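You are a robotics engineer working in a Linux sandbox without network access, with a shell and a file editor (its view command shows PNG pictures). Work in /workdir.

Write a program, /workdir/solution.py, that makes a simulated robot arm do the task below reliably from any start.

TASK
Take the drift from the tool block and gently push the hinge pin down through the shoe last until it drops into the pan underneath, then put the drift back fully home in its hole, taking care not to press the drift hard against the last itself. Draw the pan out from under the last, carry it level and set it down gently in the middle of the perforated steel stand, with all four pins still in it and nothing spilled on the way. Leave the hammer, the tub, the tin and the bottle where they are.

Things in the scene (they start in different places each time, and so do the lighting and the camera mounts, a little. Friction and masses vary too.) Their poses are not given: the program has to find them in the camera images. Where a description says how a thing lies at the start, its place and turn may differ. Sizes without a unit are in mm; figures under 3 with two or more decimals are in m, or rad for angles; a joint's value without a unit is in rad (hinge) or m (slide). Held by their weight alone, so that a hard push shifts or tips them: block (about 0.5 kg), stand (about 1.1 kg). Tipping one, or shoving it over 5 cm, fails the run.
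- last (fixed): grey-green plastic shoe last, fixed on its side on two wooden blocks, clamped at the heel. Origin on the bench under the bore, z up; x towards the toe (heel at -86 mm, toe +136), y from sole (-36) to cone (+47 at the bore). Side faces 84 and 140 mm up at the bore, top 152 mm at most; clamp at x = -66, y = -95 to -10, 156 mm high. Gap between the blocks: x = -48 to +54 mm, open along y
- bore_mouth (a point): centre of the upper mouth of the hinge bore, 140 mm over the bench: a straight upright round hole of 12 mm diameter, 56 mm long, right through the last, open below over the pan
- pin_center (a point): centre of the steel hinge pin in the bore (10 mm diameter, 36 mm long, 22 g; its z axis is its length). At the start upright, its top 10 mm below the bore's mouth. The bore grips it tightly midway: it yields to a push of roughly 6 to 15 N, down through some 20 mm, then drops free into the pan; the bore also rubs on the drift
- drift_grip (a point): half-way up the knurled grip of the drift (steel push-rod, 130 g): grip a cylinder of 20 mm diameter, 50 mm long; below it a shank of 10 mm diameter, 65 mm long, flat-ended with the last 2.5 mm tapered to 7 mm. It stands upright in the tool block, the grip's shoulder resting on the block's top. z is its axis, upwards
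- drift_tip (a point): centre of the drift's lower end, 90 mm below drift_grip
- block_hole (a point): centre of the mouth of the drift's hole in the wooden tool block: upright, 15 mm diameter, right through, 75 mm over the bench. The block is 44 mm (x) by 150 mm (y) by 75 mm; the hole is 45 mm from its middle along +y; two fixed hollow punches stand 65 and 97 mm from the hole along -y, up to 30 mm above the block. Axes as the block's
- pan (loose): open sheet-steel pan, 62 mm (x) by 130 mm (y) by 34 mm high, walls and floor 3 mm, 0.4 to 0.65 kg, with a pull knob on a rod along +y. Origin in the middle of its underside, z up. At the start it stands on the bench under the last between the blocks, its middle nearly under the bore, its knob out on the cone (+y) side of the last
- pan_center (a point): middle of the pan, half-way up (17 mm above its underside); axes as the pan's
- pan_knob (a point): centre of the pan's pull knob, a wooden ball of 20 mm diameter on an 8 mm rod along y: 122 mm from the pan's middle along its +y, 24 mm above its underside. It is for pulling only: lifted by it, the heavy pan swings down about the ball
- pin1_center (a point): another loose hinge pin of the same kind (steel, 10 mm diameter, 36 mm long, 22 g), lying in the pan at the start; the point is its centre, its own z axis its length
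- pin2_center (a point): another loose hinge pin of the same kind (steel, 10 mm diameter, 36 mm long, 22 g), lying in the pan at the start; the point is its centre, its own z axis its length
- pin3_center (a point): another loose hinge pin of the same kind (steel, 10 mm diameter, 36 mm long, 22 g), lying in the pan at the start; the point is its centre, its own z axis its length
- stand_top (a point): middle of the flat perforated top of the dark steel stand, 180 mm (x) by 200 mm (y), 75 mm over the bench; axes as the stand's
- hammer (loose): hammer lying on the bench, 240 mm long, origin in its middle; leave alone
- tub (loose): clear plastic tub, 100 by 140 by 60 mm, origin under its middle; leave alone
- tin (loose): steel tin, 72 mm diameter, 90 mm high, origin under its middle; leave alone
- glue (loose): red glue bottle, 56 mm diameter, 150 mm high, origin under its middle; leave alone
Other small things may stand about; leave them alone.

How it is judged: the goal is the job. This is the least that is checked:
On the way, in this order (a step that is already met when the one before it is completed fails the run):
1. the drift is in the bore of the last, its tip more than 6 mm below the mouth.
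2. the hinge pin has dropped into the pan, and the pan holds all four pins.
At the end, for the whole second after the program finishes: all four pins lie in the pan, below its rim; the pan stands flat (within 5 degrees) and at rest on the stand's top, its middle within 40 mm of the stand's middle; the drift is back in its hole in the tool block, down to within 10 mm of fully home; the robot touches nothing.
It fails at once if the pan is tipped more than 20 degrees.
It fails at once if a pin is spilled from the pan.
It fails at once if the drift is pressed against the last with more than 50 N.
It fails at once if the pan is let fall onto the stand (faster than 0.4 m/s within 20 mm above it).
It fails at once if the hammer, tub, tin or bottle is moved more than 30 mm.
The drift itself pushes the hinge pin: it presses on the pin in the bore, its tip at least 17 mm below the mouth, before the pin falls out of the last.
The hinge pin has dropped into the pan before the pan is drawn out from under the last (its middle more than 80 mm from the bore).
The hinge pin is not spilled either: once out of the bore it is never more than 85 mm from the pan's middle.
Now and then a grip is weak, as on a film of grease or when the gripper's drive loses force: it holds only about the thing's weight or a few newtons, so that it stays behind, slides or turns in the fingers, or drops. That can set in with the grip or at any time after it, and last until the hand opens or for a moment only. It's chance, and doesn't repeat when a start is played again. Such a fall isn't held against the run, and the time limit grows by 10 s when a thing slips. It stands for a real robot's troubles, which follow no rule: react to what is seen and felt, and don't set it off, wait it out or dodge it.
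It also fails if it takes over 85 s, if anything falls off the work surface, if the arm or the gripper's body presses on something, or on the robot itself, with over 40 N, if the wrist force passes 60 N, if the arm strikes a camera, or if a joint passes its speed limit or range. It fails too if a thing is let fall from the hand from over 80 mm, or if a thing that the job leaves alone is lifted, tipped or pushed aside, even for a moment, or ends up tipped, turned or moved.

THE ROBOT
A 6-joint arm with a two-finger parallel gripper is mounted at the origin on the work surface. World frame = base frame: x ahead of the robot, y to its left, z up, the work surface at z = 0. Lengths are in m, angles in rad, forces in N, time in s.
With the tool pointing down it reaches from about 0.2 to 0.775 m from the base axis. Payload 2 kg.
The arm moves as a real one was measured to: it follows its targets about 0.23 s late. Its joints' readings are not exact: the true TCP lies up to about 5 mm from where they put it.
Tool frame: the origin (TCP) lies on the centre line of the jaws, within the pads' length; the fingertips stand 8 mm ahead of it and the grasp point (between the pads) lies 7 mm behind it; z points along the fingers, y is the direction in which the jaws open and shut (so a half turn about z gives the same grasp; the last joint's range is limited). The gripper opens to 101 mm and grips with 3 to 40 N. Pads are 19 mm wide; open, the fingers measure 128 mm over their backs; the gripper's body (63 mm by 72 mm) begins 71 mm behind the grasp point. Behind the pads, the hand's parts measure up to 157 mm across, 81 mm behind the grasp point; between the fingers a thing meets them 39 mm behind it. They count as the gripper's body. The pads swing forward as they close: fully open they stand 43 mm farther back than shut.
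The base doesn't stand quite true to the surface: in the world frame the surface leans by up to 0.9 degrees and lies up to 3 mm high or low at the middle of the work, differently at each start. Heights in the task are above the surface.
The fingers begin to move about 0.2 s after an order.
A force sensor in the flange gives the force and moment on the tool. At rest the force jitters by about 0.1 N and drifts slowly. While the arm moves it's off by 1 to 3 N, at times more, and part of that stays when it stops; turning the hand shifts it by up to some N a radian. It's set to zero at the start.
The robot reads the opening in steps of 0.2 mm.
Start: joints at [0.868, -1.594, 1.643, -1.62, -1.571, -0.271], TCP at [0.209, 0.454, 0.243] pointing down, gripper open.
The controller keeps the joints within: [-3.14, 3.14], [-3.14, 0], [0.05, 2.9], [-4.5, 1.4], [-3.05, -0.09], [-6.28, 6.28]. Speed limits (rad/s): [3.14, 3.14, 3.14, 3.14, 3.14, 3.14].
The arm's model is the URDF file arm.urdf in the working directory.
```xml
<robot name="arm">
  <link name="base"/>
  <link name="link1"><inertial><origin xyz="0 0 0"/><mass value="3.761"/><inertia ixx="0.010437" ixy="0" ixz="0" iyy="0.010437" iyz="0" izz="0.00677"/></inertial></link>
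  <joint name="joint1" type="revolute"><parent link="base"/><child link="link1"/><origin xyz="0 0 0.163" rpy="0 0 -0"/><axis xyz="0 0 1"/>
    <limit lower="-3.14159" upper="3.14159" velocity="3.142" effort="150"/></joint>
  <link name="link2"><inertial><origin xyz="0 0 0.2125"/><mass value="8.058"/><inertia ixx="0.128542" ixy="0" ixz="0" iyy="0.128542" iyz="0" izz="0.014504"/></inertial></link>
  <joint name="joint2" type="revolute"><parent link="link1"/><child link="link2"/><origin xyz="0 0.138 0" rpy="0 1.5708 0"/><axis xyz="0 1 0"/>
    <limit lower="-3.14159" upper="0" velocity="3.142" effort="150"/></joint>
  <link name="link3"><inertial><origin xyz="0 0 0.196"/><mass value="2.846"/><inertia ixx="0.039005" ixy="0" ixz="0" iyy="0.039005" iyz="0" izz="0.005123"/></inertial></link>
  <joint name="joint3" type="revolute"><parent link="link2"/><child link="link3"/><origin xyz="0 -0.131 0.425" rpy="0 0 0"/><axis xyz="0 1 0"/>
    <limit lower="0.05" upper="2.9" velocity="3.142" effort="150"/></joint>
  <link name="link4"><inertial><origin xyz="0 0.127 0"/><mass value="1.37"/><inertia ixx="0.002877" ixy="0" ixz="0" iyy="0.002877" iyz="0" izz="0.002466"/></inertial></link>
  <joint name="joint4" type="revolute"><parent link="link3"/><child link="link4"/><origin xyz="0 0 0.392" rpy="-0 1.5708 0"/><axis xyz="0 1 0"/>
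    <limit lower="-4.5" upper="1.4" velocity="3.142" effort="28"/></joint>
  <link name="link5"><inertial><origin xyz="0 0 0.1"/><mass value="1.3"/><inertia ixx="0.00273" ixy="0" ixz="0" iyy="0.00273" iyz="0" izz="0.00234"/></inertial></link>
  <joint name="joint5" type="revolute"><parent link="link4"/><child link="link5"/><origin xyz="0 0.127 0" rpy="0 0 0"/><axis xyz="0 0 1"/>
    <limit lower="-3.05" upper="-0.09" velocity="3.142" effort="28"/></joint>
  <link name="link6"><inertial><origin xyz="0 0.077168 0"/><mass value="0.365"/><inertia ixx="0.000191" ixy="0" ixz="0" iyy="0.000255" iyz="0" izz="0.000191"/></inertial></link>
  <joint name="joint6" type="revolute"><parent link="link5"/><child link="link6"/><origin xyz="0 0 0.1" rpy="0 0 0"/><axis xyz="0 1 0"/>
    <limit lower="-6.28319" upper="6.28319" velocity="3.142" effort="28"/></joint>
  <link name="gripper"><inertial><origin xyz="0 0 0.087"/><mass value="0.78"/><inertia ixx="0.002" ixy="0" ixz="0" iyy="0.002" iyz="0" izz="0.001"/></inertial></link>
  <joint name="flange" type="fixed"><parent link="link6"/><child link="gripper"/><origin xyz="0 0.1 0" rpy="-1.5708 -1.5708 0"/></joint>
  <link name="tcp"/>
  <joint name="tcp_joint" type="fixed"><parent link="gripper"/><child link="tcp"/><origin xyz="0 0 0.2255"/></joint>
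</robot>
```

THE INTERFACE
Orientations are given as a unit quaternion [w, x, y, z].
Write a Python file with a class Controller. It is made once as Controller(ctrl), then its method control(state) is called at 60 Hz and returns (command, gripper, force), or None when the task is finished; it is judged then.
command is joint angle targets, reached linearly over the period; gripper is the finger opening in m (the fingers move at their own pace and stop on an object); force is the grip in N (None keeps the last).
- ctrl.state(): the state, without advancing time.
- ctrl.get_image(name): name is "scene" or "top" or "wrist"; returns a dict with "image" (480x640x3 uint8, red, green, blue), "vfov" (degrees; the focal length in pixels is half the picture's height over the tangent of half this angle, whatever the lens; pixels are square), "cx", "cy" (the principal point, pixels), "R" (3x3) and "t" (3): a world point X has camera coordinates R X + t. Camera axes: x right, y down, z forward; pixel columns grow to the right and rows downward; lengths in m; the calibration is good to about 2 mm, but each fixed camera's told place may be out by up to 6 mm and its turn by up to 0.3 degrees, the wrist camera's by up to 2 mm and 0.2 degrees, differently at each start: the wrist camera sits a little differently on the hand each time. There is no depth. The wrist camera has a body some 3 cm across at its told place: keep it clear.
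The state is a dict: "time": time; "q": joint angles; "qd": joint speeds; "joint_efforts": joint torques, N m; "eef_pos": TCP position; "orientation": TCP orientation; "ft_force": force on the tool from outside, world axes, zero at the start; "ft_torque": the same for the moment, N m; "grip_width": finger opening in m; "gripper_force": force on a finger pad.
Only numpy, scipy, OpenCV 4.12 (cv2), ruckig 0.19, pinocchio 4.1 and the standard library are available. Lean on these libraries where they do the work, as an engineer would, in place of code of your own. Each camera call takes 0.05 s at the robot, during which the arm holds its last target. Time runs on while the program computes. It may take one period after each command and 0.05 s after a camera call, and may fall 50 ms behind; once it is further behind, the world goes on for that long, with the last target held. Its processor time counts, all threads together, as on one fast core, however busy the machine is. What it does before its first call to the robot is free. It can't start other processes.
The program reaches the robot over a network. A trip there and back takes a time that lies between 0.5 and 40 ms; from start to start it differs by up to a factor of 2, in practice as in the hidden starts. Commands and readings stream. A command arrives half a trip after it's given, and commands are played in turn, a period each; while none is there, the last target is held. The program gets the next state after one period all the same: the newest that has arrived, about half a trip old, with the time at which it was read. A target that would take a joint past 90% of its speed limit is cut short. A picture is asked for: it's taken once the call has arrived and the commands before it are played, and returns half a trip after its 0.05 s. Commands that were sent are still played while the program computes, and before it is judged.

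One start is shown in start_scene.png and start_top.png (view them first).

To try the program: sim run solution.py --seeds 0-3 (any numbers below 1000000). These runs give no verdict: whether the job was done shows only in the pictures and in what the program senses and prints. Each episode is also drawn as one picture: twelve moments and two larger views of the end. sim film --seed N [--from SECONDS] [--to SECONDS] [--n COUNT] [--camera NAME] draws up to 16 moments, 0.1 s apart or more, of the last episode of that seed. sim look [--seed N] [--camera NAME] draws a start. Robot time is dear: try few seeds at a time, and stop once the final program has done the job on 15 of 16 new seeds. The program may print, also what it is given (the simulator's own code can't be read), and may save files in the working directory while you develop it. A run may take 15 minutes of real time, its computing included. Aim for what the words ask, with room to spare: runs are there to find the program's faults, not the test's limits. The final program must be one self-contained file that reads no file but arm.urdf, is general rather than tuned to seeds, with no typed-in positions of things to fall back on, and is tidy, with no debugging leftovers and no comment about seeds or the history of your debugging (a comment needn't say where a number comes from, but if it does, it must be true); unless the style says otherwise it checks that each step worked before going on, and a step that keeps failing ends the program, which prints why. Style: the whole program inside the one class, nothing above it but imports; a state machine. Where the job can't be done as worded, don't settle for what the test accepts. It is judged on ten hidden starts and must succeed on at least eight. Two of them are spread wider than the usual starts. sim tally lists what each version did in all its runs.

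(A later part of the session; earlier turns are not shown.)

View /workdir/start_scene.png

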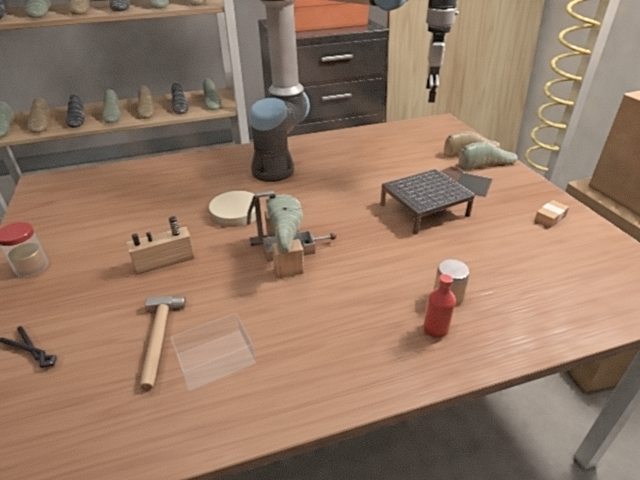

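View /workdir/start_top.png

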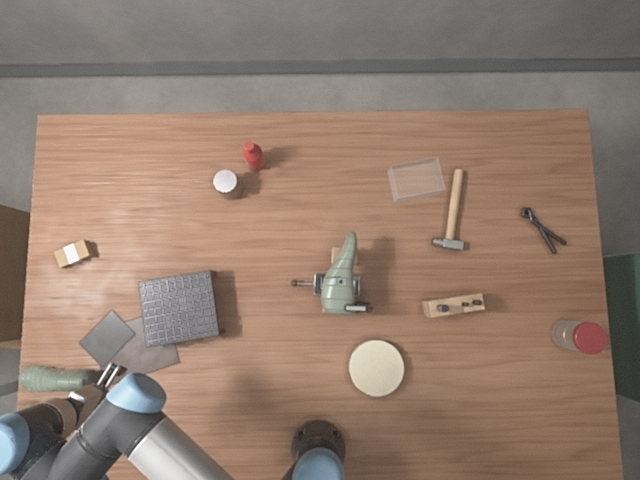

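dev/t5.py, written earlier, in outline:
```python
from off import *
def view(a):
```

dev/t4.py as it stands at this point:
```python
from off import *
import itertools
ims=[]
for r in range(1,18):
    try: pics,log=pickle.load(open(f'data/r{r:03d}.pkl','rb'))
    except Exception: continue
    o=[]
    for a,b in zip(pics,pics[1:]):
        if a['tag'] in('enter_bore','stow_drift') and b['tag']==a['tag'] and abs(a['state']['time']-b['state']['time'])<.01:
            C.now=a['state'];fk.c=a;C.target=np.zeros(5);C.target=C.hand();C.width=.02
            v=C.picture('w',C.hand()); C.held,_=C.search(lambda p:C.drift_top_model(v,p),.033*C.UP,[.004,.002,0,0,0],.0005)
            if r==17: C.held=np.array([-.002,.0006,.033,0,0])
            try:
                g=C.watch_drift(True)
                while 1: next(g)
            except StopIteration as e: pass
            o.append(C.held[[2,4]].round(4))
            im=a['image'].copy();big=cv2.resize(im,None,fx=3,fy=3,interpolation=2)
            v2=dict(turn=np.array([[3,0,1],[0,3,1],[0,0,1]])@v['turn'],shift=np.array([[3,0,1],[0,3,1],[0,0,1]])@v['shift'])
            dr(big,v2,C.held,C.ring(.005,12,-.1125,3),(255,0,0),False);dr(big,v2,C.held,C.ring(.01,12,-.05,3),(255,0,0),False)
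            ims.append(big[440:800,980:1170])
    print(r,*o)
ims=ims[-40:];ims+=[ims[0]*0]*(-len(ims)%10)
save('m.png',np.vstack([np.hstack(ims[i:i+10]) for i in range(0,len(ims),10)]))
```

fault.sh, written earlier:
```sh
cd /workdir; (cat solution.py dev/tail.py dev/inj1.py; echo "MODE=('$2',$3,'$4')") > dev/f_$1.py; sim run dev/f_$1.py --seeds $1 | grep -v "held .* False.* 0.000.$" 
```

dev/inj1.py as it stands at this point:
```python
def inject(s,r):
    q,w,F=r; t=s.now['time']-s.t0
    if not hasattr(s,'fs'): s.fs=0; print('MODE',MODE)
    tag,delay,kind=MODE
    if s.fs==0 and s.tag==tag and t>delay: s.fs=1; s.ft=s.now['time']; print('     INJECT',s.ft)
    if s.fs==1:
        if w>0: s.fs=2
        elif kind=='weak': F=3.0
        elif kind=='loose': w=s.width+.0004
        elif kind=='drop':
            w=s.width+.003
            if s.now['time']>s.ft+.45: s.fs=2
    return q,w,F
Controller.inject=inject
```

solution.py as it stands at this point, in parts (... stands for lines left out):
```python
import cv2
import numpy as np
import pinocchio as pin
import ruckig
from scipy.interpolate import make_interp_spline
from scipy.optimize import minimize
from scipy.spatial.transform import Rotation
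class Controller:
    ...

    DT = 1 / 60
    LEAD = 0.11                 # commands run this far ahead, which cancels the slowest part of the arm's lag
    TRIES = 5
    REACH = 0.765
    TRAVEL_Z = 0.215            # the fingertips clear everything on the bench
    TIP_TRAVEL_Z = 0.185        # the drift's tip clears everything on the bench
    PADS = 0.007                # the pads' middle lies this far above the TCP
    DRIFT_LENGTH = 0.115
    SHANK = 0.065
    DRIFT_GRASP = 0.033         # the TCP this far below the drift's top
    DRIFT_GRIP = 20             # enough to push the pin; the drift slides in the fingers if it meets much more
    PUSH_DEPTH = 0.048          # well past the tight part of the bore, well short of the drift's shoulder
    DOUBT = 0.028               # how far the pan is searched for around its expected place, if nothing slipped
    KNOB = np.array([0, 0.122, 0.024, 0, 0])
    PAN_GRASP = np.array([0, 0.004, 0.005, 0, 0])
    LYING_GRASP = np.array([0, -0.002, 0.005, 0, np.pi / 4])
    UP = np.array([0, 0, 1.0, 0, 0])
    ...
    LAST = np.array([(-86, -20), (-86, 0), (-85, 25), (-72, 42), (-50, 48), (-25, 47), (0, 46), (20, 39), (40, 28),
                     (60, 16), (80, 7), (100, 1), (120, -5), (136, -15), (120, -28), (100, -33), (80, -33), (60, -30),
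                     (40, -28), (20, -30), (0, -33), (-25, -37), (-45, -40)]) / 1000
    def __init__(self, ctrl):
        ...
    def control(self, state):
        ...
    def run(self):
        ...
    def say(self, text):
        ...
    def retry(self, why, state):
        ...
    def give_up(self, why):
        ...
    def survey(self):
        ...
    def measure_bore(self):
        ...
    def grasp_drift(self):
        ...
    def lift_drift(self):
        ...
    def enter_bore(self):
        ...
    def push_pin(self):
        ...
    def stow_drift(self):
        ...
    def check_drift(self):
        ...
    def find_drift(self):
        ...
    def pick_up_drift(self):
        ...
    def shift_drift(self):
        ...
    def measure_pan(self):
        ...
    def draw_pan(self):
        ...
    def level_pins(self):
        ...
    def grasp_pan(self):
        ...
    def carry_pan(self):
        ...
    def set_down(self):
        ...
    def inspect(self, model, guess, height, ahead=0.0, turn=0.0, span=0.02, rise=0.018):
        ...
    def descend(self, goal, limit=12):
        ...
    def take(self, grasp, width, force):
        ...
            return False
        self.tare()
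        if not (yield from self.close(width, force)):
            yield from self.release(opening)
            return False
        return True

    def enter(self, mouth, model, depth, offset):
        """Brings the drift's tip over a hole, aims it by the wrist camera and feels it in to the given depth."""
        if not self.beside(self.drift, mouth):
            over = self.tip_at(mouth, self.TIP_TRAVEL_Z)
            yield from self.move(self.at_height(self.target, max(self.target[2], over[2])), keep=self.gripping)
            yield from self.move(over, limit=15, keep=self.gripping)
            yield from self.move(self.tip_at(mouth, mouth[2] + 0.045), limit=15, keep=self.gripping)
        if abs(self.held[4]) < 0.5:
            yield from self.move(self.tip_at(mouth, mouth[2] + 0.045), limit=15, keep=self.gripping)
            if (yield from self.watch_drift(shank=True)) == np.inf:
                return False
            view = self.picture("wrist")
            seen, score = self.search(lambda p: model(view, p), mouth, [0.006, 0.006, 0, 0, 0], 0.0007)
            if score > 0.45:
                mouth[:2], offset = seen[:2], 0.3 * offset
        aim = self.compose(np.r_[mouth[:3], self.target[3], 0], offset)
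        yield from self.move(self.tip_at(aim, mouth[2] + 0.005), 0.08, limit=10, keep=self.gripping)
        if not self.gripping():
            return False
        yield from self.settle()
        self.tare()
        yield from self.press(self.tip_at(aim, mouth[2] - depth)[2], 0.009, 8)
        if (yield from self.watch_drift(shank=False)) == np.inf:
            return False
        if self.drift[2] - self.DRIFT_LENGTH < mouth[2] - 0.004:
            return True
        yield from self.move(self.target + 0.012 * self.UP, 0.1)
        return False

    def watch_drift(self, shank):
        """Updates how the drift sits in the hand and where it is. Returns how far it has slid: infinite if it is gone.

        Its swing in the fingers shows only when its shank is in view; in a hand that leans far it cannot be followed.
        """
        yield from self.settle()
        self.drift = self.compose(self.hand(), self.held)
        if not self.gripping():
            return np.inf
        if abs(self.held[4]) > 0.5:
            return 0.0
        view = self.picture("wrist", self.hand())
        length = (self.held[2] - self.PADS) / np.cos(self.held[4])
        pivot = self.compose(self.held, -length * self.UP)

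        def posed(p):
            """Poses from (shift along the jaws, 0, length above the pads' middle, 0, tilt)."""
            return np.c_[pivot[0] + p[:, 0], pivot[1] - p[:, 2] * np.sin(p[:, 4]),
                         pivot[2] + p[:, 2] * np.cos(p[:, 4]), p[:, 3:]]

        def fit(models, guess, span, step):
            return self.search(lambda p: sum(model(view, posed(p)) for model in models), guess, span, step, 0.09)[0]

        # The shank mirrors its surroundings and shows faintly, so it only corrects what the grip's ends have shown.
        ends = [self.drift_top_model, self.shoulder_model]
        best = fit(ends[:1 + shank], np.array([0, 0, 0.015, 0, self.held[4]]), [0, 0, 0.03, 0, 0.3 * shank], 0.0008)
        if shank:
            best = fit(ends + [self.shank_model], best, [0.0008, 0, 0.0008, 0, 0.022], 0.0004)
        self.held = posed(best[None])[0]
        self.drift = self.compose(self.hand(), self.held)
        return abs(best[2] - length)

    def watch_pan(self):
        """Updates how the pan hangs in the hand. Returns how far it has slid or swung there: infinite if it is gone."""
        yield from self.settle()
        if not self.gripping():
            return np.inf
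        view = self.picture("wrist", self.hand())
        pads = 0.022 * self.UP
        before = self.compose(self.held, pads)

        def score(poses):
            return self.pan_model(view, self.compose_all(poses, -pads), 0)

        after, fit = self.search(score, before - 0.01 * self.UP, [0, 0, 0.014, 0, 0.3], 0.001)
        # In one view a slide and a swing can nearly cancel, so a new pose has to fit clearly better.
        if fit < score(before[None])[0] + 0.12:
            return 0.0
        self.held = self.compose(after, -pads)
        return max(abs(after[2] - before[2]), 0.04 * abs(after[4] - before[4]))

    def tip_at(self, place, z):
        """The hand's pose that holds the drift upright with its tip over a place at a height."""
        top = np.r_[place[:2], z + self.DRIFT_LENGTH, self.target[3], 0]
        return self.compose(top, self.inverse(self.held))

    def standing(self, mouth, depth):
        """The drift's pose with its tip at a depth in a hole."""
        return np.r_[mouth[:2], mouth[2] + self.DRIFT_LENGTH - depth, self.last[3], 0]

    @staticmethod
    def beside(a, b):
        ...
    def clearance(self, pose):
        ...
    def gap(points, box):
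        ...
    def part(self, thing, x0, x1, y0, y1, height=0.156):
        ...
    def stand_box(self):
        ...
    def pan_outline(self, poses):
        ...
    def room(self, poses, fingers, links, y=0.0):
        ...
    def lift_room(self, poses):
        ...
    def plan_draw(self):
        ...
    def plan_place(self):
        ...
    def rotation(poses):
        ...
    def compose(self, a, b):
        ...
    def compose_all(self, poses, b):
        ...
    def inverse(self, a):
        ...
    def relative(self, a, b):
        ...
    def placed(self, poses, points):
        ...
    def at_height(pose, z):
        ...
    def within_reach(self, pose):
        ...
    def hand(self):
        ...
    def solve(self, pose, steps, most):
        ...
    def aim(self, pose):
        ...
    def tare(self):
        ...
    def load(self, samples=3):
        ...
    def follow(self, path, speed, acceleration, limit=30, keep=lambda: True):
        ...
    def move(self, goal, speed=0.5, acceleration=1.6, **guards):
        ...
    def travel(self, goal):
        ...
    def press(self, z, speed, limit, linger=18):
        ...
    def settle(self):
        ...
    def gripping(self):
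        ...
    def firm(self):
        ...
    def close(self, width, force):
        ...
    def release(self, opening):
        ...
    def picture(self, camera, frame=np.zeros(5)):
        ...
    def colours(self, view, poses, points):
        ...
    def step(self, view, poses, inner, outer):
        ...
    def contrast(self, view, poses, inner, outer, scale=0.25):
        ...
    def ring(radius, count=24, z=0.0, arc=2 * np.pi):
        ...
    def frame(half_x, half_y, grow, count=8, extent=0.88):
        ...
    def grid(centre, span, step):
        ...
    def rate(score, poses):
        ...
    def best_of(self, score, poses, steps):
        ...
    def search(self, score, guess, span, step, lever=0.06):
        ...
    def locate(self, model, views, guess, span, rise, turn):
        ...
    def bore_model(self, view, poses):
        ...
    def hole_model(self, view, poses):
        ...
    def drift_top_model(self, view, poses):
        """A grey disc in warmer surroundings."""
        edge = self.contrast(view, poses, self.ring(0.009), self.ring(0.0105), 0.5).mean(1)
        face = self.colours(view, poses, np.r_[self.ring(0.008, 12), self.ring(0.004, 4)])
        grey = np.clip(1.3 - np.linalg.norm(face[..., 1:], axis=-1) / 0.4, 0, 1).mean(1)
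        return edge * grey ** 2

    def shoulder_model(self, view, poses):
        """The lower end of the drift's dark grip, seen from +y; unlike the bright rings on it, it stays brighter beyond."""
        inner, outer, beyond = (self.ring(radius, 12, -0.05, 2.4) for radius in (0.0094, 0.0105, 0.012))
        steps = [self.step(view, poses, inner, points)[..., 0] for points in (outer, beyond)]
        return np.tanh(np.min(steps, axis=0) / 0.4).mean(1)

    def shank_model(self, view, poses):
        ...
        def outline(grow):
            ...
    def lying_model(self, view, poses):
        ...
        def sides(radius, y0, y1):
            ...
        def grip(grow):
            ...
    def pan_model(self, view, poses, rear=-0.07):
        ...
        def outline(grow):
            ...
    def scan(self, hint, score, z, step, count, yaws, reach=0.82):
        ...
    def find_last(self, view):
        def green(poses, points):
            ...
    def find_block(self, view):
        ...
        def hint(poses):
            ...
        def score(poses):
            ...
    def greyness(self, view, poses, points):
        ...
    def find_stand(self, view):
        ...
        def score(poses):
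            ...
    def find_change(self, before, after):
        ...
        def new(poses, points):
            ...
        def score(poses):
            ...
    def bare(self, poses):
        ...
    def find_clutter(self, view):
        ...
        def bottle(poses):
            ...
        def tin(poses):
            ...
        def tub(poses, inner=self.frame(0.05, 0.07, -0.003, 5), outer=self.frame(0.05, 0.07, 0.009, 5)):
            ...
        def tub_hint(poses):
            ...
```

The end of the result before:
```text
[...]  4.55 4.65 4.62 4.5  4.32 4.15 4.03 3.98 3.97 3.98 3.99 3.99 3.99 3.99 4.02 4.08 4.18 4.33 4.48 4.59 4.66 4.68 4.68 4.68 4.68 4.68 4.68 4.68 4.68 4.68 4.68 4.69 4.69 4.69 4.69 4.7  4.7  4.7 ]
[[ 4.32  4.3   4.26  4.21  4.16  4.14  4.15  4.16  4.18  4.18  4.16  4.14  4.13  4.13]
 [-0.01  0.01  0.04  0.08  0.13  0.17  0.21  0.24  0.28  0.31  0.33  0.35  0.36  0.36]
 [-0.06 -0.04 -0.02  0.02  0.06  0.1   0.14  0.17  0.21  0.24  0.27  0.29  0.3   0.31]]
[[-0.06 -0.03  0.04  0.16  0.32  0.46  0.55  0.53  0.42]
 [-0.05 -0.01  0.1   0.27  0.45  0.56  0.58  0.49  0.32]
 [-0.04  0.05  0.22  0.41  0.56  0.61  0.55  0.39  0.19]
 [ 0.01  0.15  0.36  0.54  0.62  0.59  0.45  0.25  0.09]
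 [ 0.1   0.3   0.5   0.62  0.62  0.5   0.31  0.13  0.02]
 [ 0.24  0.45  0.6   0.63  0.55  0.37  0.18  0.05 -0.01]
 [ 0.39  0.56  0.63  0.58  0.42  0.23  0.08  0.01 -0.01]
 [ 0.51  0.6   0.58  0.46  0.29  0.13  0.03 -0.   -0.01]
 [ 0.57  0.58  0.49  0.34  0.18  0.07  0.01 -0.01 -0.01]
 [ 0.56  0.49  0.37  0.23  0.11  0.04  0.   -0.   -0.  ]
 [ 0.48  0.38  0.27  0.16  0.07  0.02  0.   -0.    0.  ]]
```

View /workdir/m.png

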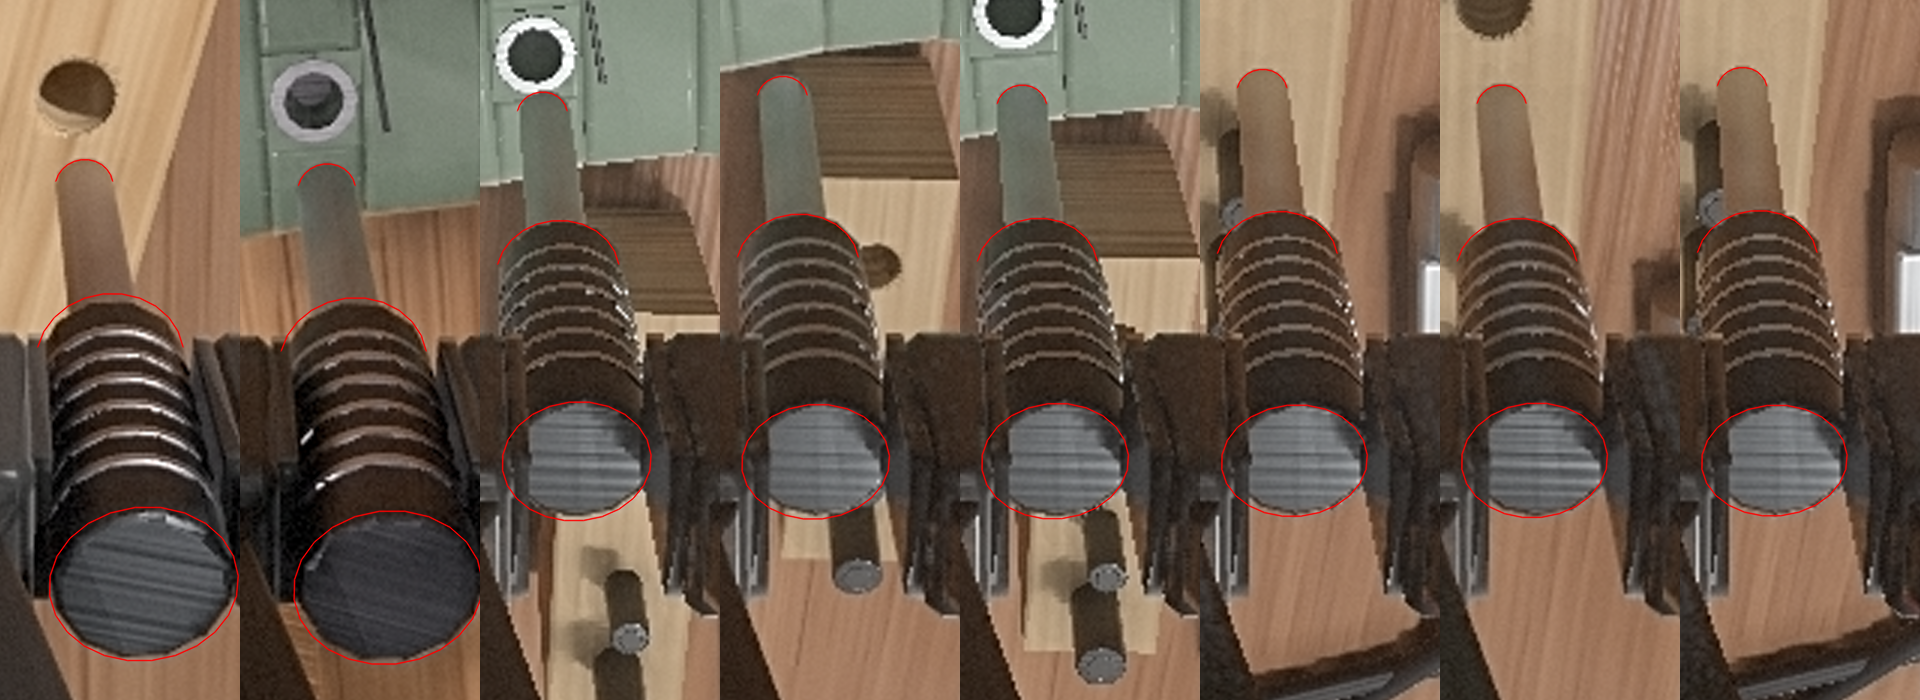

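```bash
cd /workdir; python3 - <<'E'
s=open('solution.py').read()
def rep(a,b):
    global s
    assert s.count(a)==1,(s.count(a),a)
    s=s.replace(a,b)
def between(a,b,new):
    global s
    i=s.index(a);j=s.index(b,i); s=s[:i]+new+s[j:]
between('''        length = (self.held[2] - self.PADS)''','''    def watch_pan''','''        before = self.held
        along = np.r_[self.rotation(before)[:, 2], 0, 0]
        poses = before + np.outer(np.arange(-0.025, 0.055, 0.0007) - before[2], along)
        top, _ = self.best_of(lambda p: self.drift_top_model(view, p), poses, [0, 0.0005, 0, 0, 0])
        slid = np.linalg.norm(top - before) > 0.002

        # That fixes the line of sight to its top. How far along it lies is in question only if it has slid.
        sight = np.r_[top[:3] - view["eye"], 0, 0] / np.linalg.norm(top[:3] - view["eye"])
        models = [self.drift_top_model, self.shoulder_model] + [self.shank_model] * shank

        def posed(p):
            return top + p * [1, 0, 0, 0, 1] + p[:, 1:2] * sight

        def score(p):
            return sum(model(view, posed(p)) for model in models) - 3 * np.abs(p[:, 1]) - 0.3 * np.abs(p[:, 4])

        if slid or shank:
            best, _ = self.search(score, np.zeros(5), [0.0003 * shank, 0.02 * slid, 0, 0, 0.3 * shank], 0.0007, 0.12)
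            self.held = posed(best[None])[0]
            self.drift = self.compose(self.hand(), self.held)
        return np.linalg.norm((self.held - before)[:3])

''')
rep("    PADS = 0.007                # the pads' middle lies this far above the TCP\n","")
rep("self.ring(radius, 12, -0.05, 2.4) for radius in (0.0094, 0.0105, 0.012)","self.ring(radius, 12, -0.0497, 2.4) for radius in (0.0086, 0.0098, 0.0113)")
rep("self.ring(0.009), self.ring(0.0105), 0.5)","self.ring(0.0088), self.ring(0.0102), 0.5)")
open('solution.py','w').write(s)
E
cat > dev/t4.py <<'E'
from t5 import *
ims=[];C.width=.02
def run(sh):
    try:
        g=C.watch_drift(sh)
        while 1: next(g)
    except StopIteration as e: return e.value
tip=lambda h:C.compose(h,-.115*C.UP)[:3]*1000
np.set_printoptions(precision=1)
for r,a in F:
    v=view(a)
    h0,sc=C.search(lambda p:C.drift_top_model(v,p),.033*C.UP,[.004,.002,0,0,0],.0005)
    if r==17: h0=np.array([-.002,.0006,.033,0,0])
    C.held=h0.copy();t=time.process_time();run(True);t=time.process_time()-t;h1=C.held
    ims.append(draw(a,v,h1,(.0092,-.0497))[:360,:190])
    C.held=h0+.012*C.UP;run(True);h2=C.held
    C.held=np.r_[h1[:4]+[0,0,.012,0],h1[4]];run(False);h3=C.held
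    print(r,round(sc,2),tip(h1),round(h1[4],3),tip(h2)-tip(h1),tip(h3)-tip(h1),round(t,2))
ims=ims[-40:];ims+=[ims[0]*0]*(-len(ims)%10)
save('m.png',np.vstack([np.hstack(ims[i:i+10]) for i in range(0,len(ims),10)]))
E
python3 dev/t4.py
```

View /workdir/m.png

```text
1 0.9 [ -0.3   0.  -81.9] 0.004 [-0.   0.1 -0.1] [-0.1  0.8  1.4] 0.1
1 0.87 [ -0.4  -0.7 -81.9] -0.005 [-0.4 -0.3 -1.1] [0.  0.1 0. ] 0.04
2 0.89 [ -1.5  -0.9 -81.9] -0.006 [ 0.1 -0.2 -1.2] [-0.   0.   0.2] 0.09
2 0.82 [ -1.5  -0.9 -81.9] -0.007 [ 0.1 -0.4 -1.6] [-0.   0.   0.3] 0.03
3 0.87 [  0.2  -0.2 -81.9] -0.006 [ 0.3 -0.6 -2.5] [ 0.1 -0.4 -0.5] 0.06
3 0.86 [ -0.    0.5 -81.9] 0.002 [ 0.1 -0.4 -1.2] [ 0.1 -0.8 -1.1] 0.06
4 0.86 [  0.6  -0.  -81.9] -0.001 [ 0.2 -0.7 -2.3] [ 0.1 -0.8 -1.3] 0.05
4 0.85 [  0.6   0.5 -81.9] 0.006 [ 0.1 -0.2 -0.8] [ 0.1 -0.3 -0.4] 0.1
5 0.8 [ -1.8   1.1 -81.8] -0.03 [ 0.3 -1.9 -6.4] [ 0.3 -2.1 -3.1] 0.05
5 0.88 [ -1.5  -0.6 -81.9] -0.004 [ 0.2 -0.3 -1.1] [ 0.  -0.1 -0. ] 0.06
5 0.8 [ -1.4  -0.9 -81.9] -0.005 [ 0.1 -0.2 -1.1] [-0.   0.   0.2] 0.07
6 0.87 [ -0.4  -0.3 -81.9] 0.002 [ 0.1 -1.  -3.5] [ 0.1 -0.8 -1.6] 0.06
6 0.89 [ -0.8   0.  -81.9] 0.006 [ 0.1 -0.5 -1.6] [ 0.  -0.1 -0. ] 0.04
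7 0.88 [  0.8   1.2 -81.9] 0.012 [-0.  -0.3 -0.9] [ 0.  -0.2 -0.2] 0.05
7 0.86 [  0.8   1.2 -81.9] 0.013 [ 0.  -0.6 -2. ] [ 0.  -0.2  0. ] 0.09
8 0.87 [ -0.5   0.2 -81.9] -0.012 [ 0.2 -0.6 -1.8] [ 0.1 -0.8 -1.1] 0.08
8 0.86 [ -0.7   1.5 -81.9] 0.012 [ 0.1 -0.5 -1.7] [ 0.1 -0.5 -0.7] 0.09
9 0.86 [  0.4  -0.2 -81.9] -0.0 [ 0.  -0.  -0.3] [ 0.  -0.2 -0.2] 0.09
9 0.85 [  0.2   1.  -81.9] 0.004 [ 0.2 -0.7 -2.3] [ 0.1 -0.7 -1. ] 0.09
10 0.89 [ -0.5   0.7 -81.9] 0.005 [ 0.1 -0.4 -1.4] [ 0.1 -0.4 -0.6] 0.07
11 0.91 [ -0.4   0.7 -81.9] 0.007 [ 0.1 -0.3 -0.9] [ 0.1 -0.4 -0.7] 0.07
12 0.8 [  0.6  -0.9 -81.9] -0.005 [ 0.1 -0.3 -1.1] [ 0.  -0.1  0. ] 0.06
12 0.74 [  0.8  -1.1 -81.9] -0.003 [ 0.  -0.1 -0.6] [-0.   0.1  0.3] 0.09
13 0.9 [ -1.2   0.3 -81.9] 0.005 [ 0.  0. -0.] [-0.   0.2  0.3] 0.04
13 0.87 [ -1.3   0.  -81.9] 0.004 [ 0.  -0.2 -0.5] [-0. -0.  0.] 0.04
14 0.81 [  1.   -0.8 -81.9] -0.008 [ 0.1 -0.4 -1.5] [0. 0. 0.] 0.04
14 0.78 [  0.7  -0.  -81.9] 0.003 [ 0.1 -0.4 -1. ] [ 0.2 -1.  -2. ] 0.05
15 0.85 [ -0.1  -0.8 -81.9] -0.012 [ 0.1 -0.8 -2.8] [-0.1  0.1  0.9] 0.05
15 0.83 [ -0.4   0.  -81.9] -0.0 [ 0.3 -0.4 -1.4] [-0.  -0.1  0. ] 0.04
16 0.78 [  1.3   0.  -81.9] 0.003 [ 0.1 -0.2 -0.8] [-0.  0.  0.] 0.05
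16 0.77 [  1.3  -2.  -81.9] -0.007 [-0.1  0.4  1.6] [-0.2  0.9  1.7] 0.04
17 0.81 [ -1.8   1.3 -81.9] 0.007 [ 0.1 -0.3 -1.1] [ 0.  -0.2 -0.2] 0.04
17 0.04 [  -1.7    0.9 -120.8] 0.092 [0. 0. 0.] [ 0.2 -0.7 -1.9] 0.26
17 0.16 [  -2.5    8.8 -102.6] 0.072 [0. 0. 0.] [ 0.7 -3.8 -8.9] 0.21
17 0.23 [  -3.     5.2 -100.7] 0.018 [0. 0. 0.] [-0.3  2.6  6.5] 0.32
17 0.22 [  -3.2   10.  -104. ] 0.091 [0. 0. 0.] [  0.8  -4.8 -11.4] 0.47
17 0.23 [  -3.1    6.2 -106.5] 0.069 [0. 0. 0.] [  0.8  -5.  -11.7] 0.4
17 0.05 [  -3.2   10.3 -104. ] 0.093 [0. 0. 0.] [  0.7  -4.4 -10.6] 0.26
17 0.05 [  -3.1    6.6 -106.6] 0.072 [0. 0. 0.] [ 0.7 -4.2 -9.9] 0.25
17 0.04 [ -3.9  11.2 -89.5] 0.019 [0. 0. 0.] [-0.1  0.8  2.1] 0.19
```

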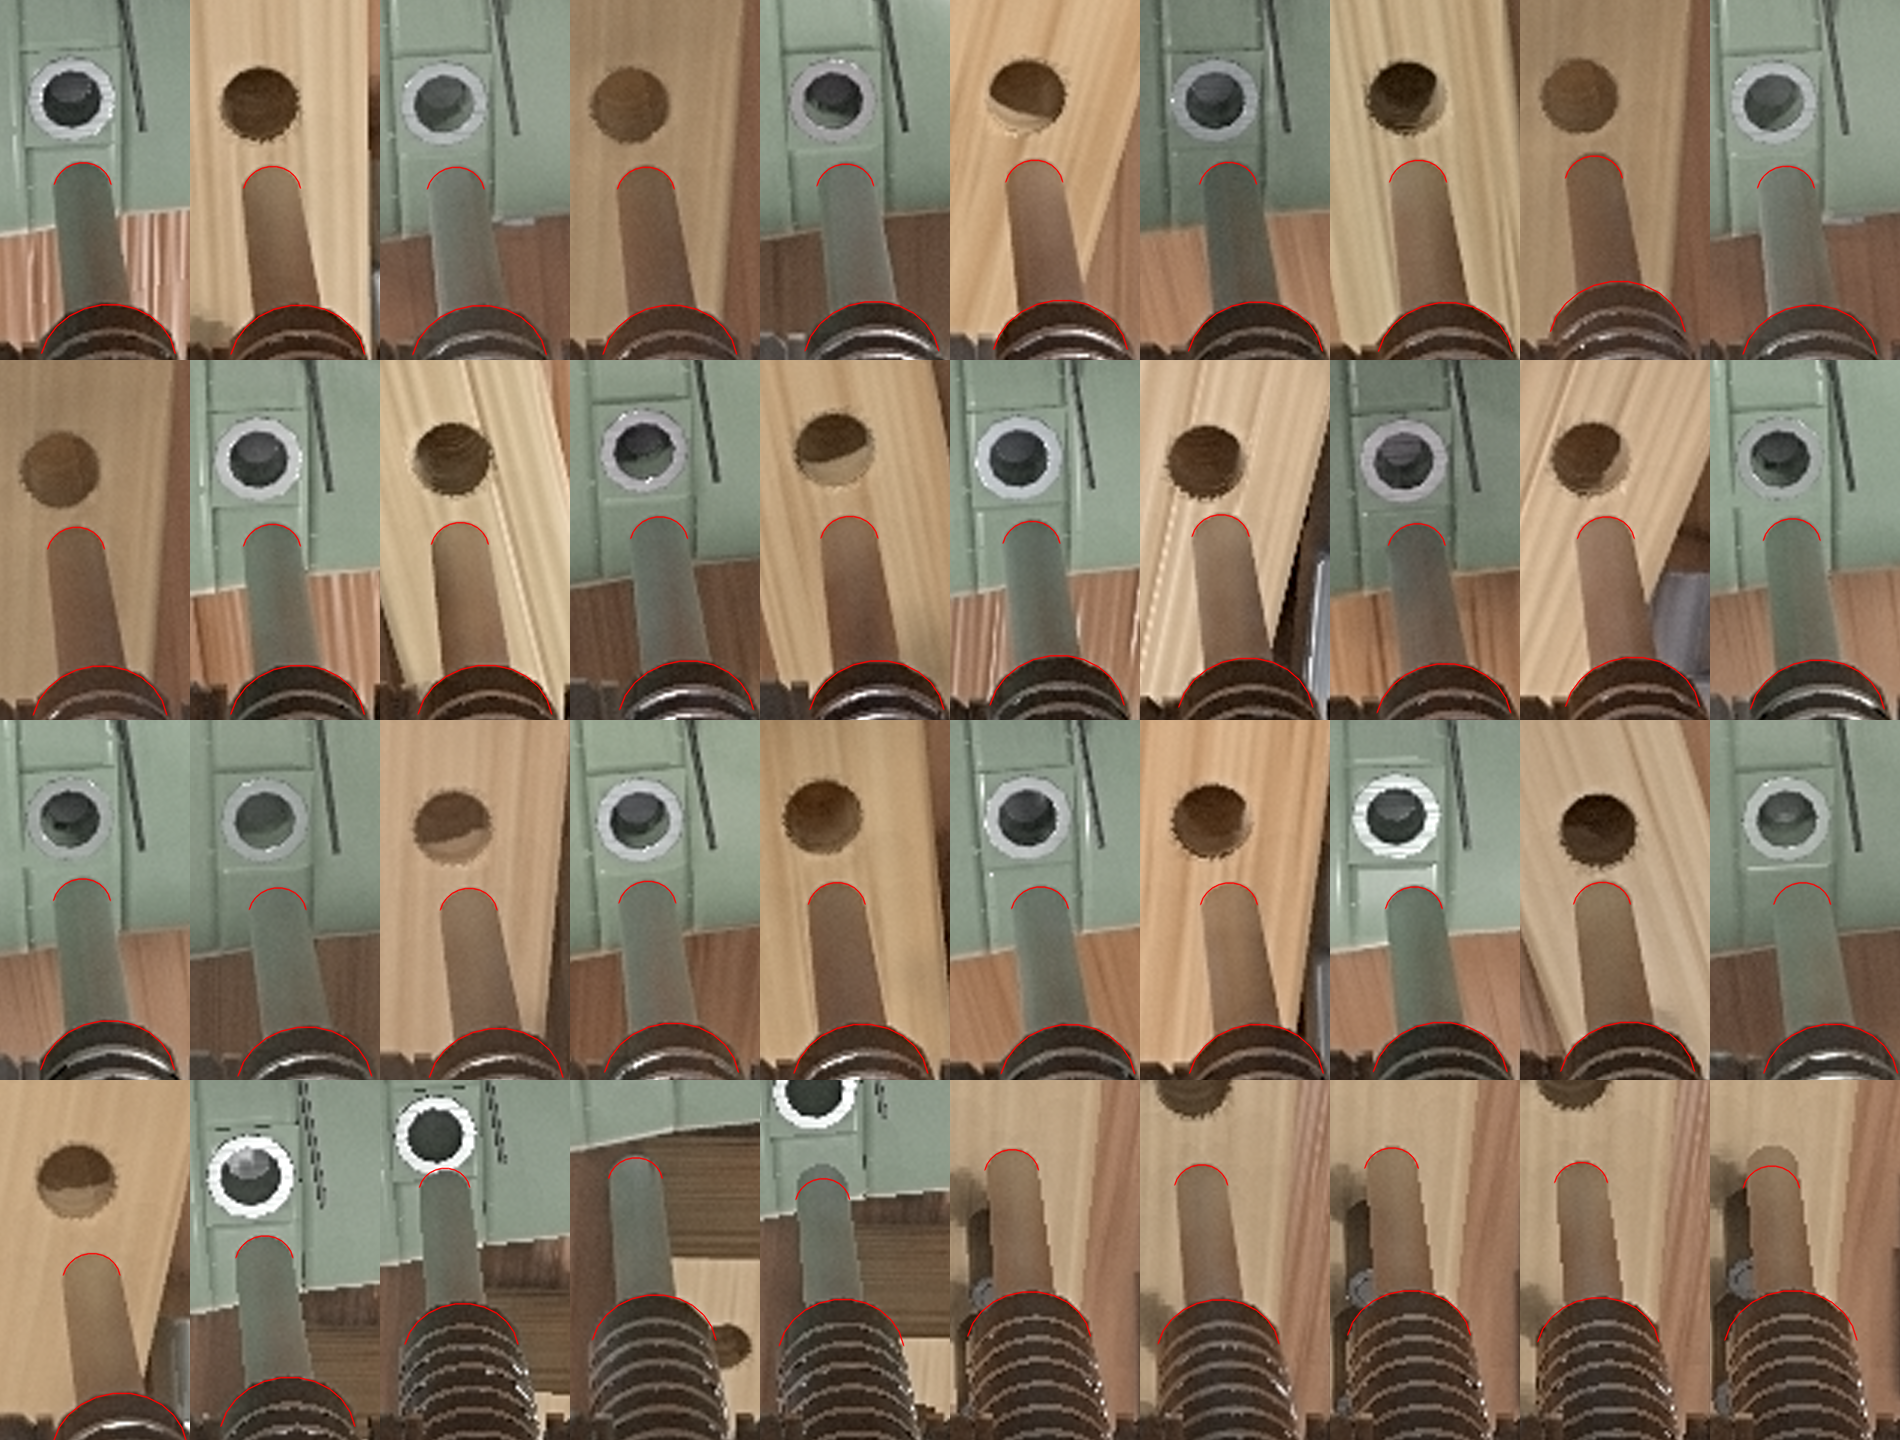

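```bash
cd /workdir; python3 - <<'E'
s=open('solution.py').read()
def rep(a,b):
    global s
    assert s.count(a)==1,(s.count(a),a)
    s=s.replace(a,b)
def between(a,b,new):
    global s
    i=s.index(a);j=s.index(b,i); s=s[:i]+new+s[j:]
rep("- 3 * np.abs(p[:, 1])","- np.abs(p[:, 1])")
between('''    def enter(''','''    def watch_drift''','''    def enter(self, mouth, model, depth, offset):
        """Brings the drift's tip over a hole, aims it by the wrist camera and feels it in to the given depth."""
        if not self.beside(self.drift, mouth):
            over = self.tip_at(mouth, self.TIP_TRAVEL_Z)
            yield from self.move(self.at_height(self.target, max(self.target[2], over[2])), keep=self.gripping)
            yield from self.move(over, limit=15, keep=self.gripping)
        if not self.leaning():
            yield from self.move(self.tip_at(mouth, mouth[2] + 0.045), limit=15, keep=self.gripping)
            if (yield from self.watch_drift(shank=True)) == np.inf:
                return False
            view = self.picture("wrist")
            seen, score = self.search(lambda p: model(view, p), mouth, [0.006, 0.006, 0, 0, 0], 0.0007)
            if score > 0.45:
                mouth[:2], offset = seen[:2], 0.3 * offset
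        aim = self.compose(np.r_[mouth[:3], self.target[3], 0], offset)
        unsure = not self.leaning() and self.held[2] < self.DRIFT_GRASP - 0.015
        yield from self.move(self.tip_at(aim, mouth[2] + 0.045), limit=15, keep=lambda: not self.beside(self.drift, aim))
        yield from self.move(self.tip_at(aim, mouth[2] + 0.005 + 0.012 * unsure), 0.08, limit=10, keep=self.gripping)
        if not self.gripping():
            return False
        yield from self.settle()
        self.tare()
        free = yield from self.press(self.tip_at(aim, mouth[2] - depth)[2], 0.009, 8)
        if (yield from self.watch_drift(shank=False)) == np.inf:
            return False
        above = self.drift[2] - self.DRIFT_LENGTH - mouth[2]
        if above < -0.004:
            return True
        if unsure and not free:     # it rests beside the mouth, which tells how far along the line of sight it is
            self.held = self.held + self.sight * above / -self.sight[2]
        yield from self.move(self.target + 0.012 * self.UP, 0.1)
        return False

''')
rep('''        yield from self.move(self.tip_at(aim, mouth[2] + 0.045), limit=15, keep=lambda: not self.beside(self.drift, aim))
''','')
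rep('''            yield from self.move(over, limit=15, keep=self.gripping)
        if not self.leaning():
            yield from self.move(self.tip_at(mouth, mouth[2] + 0.045), limit=15, keep=self.gripping)
''','''            yield from self.move(over, limit=15, keep=self.gripping)
        yield from self.move(self.tip_at(mouth, mouth[2] + (0.015 if self.leaning() else 0.045)), limit=15,
                             keep=self.gripping)
        if not self.leaning():
''')
rep("        if abs(self.held[4]) > 0.5:\n","        if self.leaning():\n")
rep("        sight = np.r_[top[:3]","        self.sight = np.r_[top[:3]")
rep("p[:, 1:2] * sight\n\n        def score","p[:, 1:2] * self.sight\n\n        def score")
rep('''    def standing(''','''    def leaning(self):
        """Whether the drift is held slantwise, as it is after being picked up from the bench."""
        return abs(self.held[4]) > 0.6

    def standing(''')
open('solution.py','w').write(s)
t=open('dev/inj1.py').read()
t=t.replace("        elif kind=='drop':","        elif kind=='blip':\n            w=s.width+.0004\n            if s.now['time']>s.ft+.09: s.fs=2\n        elif kind=='drop':")
open('dev/inj1.py','w').write(t)
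E
bash dev/fault.sh 15 enter_bore 1.9 drop > o1.txt; bash dev/fault.sh 16 enter_bore 0.7 blip > o2.txt; for i in 1 2; do sed -n '1,/measure_pan/p' o$i.txt; tail -3 o$i.txt; done
```

```text
seed 15: ran (65.82 s, 0.8 s of it while the program computed)
  peaks (forces smoothed over 0.04 s; joint_speed as a share of its limit): {'wrist_N': 12.3, 'joint_speed': 0.54}
  printed:
    data/r018.pkl
      0.0 s  survey
    MODE ('enter_bore', 1.9, 'drop')
      0.0 s  measure_bore
         locate bore_model [ 0.4742 -0.1865  0.1363  0.0868  0.    ] d [-0.0026  0.0029 -0.0037  0.    ] 0.91
      3.4 s  grasp_drift
         locate drift_top_model [ 0.5188 -0.3096  0.12    0.0868  0.    ] d [ 0.0029 -0.0042 -0.0012  0.    ] 0.74
      7.5 s  lift_drift
         held 8.3 False [-0.0022  0.0007  0.033   0.      0.    ] 0.0
         held 9.1 False [-0.0022  0.0007  0.033   0.      0.    ] 0.0
      9.1 s  enter_bore
         held 10.9 True [-0.002   0.0008  0.0331  0.      0.0025] 0.0003
         INJECT 11.0833
         press stop 13.1 0.2112 0.2154 [-2.5038  5.1249  8.1367]
         held 13.1 False [-0.002   0.0008  0.0331  0.      0.0025] inf
     13.1 s  the drift has dropped
     13.1 s  find_drift
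     15.4 s  grasp_drift
         locate drift_top_model [ 0.4766 -0.191   0.203   0.0868  0.    ] d [ 0.0022 -0.0046 -0.0232  0.    ] 0.67
     20.7 s  lift_drift
         held 21.5 False [-0.0025  0.      0.0394  0.      0.    ] 0.0
         held 22.3 False [-0.0025  0.      0.0394  0.      0.    ] 0.0
     22.3 s  enter_bore
         held 23.0 True [-0.0016  0.0001  0.0394  0.      0.0176] 0.0009
         held 25.6 False [-0.0016  0.0001  0.0394  0.      0.0176] 0.0
     25.6 s  push_pin
         held 28.9 False [-0.0016  0.0001  0.0394  0.      0.0176] 0.0
     28.9 s  the drift is 48 mm deep, pushed with up to 8 N
     28.9 s  lift_drift
         held 29.9 False [-0.0016  0.0001  0.0394  0.      0.0176] 0.0
         held 30.6 False [-0.0016  0.0001  0.0394  0.      0.0176] 0.0
     30.6 s  stow_drift
         held 32.7 True [-0.0015 -0.0001  0.0387  0.      0.0179] 0.0007
         held 35.4 False [-0.0015 -0.0001  0.0387  0.      0.0179] 0.0
         press stop 37.1 0.081 0.0831 [-0.2778  0.8338  4.0629]
     37.5 s  check_drift
         locate drift_top_model [ 0.5191 -0.3112  0.1197  0.0868  0.    ] d [-0.0001 -0.0021 -0.0003  0.    ] 0.74
     39.5 s  measure_pan
     64.3 s  done: the pan stands 0 mm from the middle of the stand
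seed 15 drawn, picture: /workdir/pics/film_23_15.png
1 run
seed 16: stopped at 85.00 s: out of time (85.0 s, 0.7 s of it while the program computed)
  peaks (forces smoothed over 0.04 s; joint_speed as a share of its limit): {'wrist_N': 10.11, 'joint_speed': 0.54}
  printed:
    data/r019.pkl
      0.0 s  survey
    MODE ('enter_bore', 0.7, 'blip')
      0.0 s  measure_bore
         locate bore_model [ 0.5263 -0.0869  0.1442 -0.1352  0.    ] d [0.001  0.01   0.0042 0.    ] 0.86
      3.3 s  grasp_drift
         locate drift_top_model [ 0.5504 -0.3241  0.1293 -0.1352  0.    ] d [ 0.0036 -0.0005  0.0001  0.    ] 0.68
      8.0 s  lift_drift
         held 8.9 False [-0.0005 -0.      0.033   0.      0.    ] 0.0
         held 9.7 False [-0.0005 -0.      0.033   0.      0.    ] 0.0
      9.7 s  enter_bore
         INJECT 10.3833
         held 11.4 True [-0.0005 -0.      0.033   0.      0.    ] inf
     11.4 s  the drift has dropped
     11.4 s  find_drift
     13.1 s  pick_up_drift
         locate lying_model [ 0.4682 -0.2216  0.021  -2.307   0.    ] d [-0.0008  0.0021  0.0066  0.0032] 0.84
     16.1 s  there is no room to lean over the drift
     16.1 s  shift_drift
     23.5 s  pick_up_drift
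         locate lying_model [ 0.4687 -0.2459  0.0226 -1.5555  0.    ] d [0.0005 0.0007 0.0017 0.0015] 0.82
     31.4 s  stow_drift
         press stop 33.2 0.1633 0.1731 [0.3133 0.1354 8.7137]
         held 33.2 False [ 0.     -0.0198  0.0127  0.      0.7854] 0.0
     33.5 s  the drift did not enter its hole
     33.5 s  stow_drift
         held 35.9 False [ 0.     -0.0198  0.0127  0.      0.7854] 0.0
         press stop 37.4 0.1033 0.1089 [2.1021 1.0387 4.3446]
     37.9 s  grasp_drift
         locate drift_top_model [ 0.5501 -0.3252  0.1305 -0.1352  0.    ] d [-0.0002 -0.0011  0.0012  0.    ] 0.67
     43.4 s  lift_drift
         held 44.2 False [-0.0003  0.0004  0.033   0.      0.    ] 0.0
         held 45.0 False [-0.0003  0.0004  0.033   0.      0.    ] 0.0
     45.0 s  enter_bore
         held 47.0 True [-0.0003  0.0004  0.0331  0.     -0.0069] 0.0001
         held 49.6 False [-0.0003  0.0004  0.0331  0.     -0.0069] 0.0
     49.6 s  push_pin
         held 52.9 False [-0.0003  0.0004  0.0331  0.     -0.0069] 0.0
     52.9 s  the drift is 47 mm deep, pushed with up to 7 N
     52.9 s  lift_drift
         held 53.8 False [-0.0003  0.0004  0.0331  0.     -0.0069] 0.0
         held 54.6 False [-0.0003  0.0004  0.0331  0.     -0.0069] 0.0
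     54.6 s  stow_drift
         held 56.8 True [-0.0003  0.0004  0.0331  0.     -0.0055] 0.0
         held 59.5 False [-0.0003  0.0004  0.0331  0.     -0.0055] 0.0
         press stop 61.4 0.0944 0.0975 [-0.5722  1.1452  5.1315]
     61.8 s  check_drift
         locate drift_top_model [ 0.5509 -0.3232  0.1294 -0.1352  0.    ] d [ 0.0002  0.0007 -0.0011  0.    ] 0.69
     63.8 s  measure_pan
         pan held [-0.0001 -0.0046 -0.0053  0.0033  0.0001] 0.0 [-0.0139 -0.5535 -8.0066]
seed 16 drawn, picture: /workdir/pics/film_24_16.png
1 run
```

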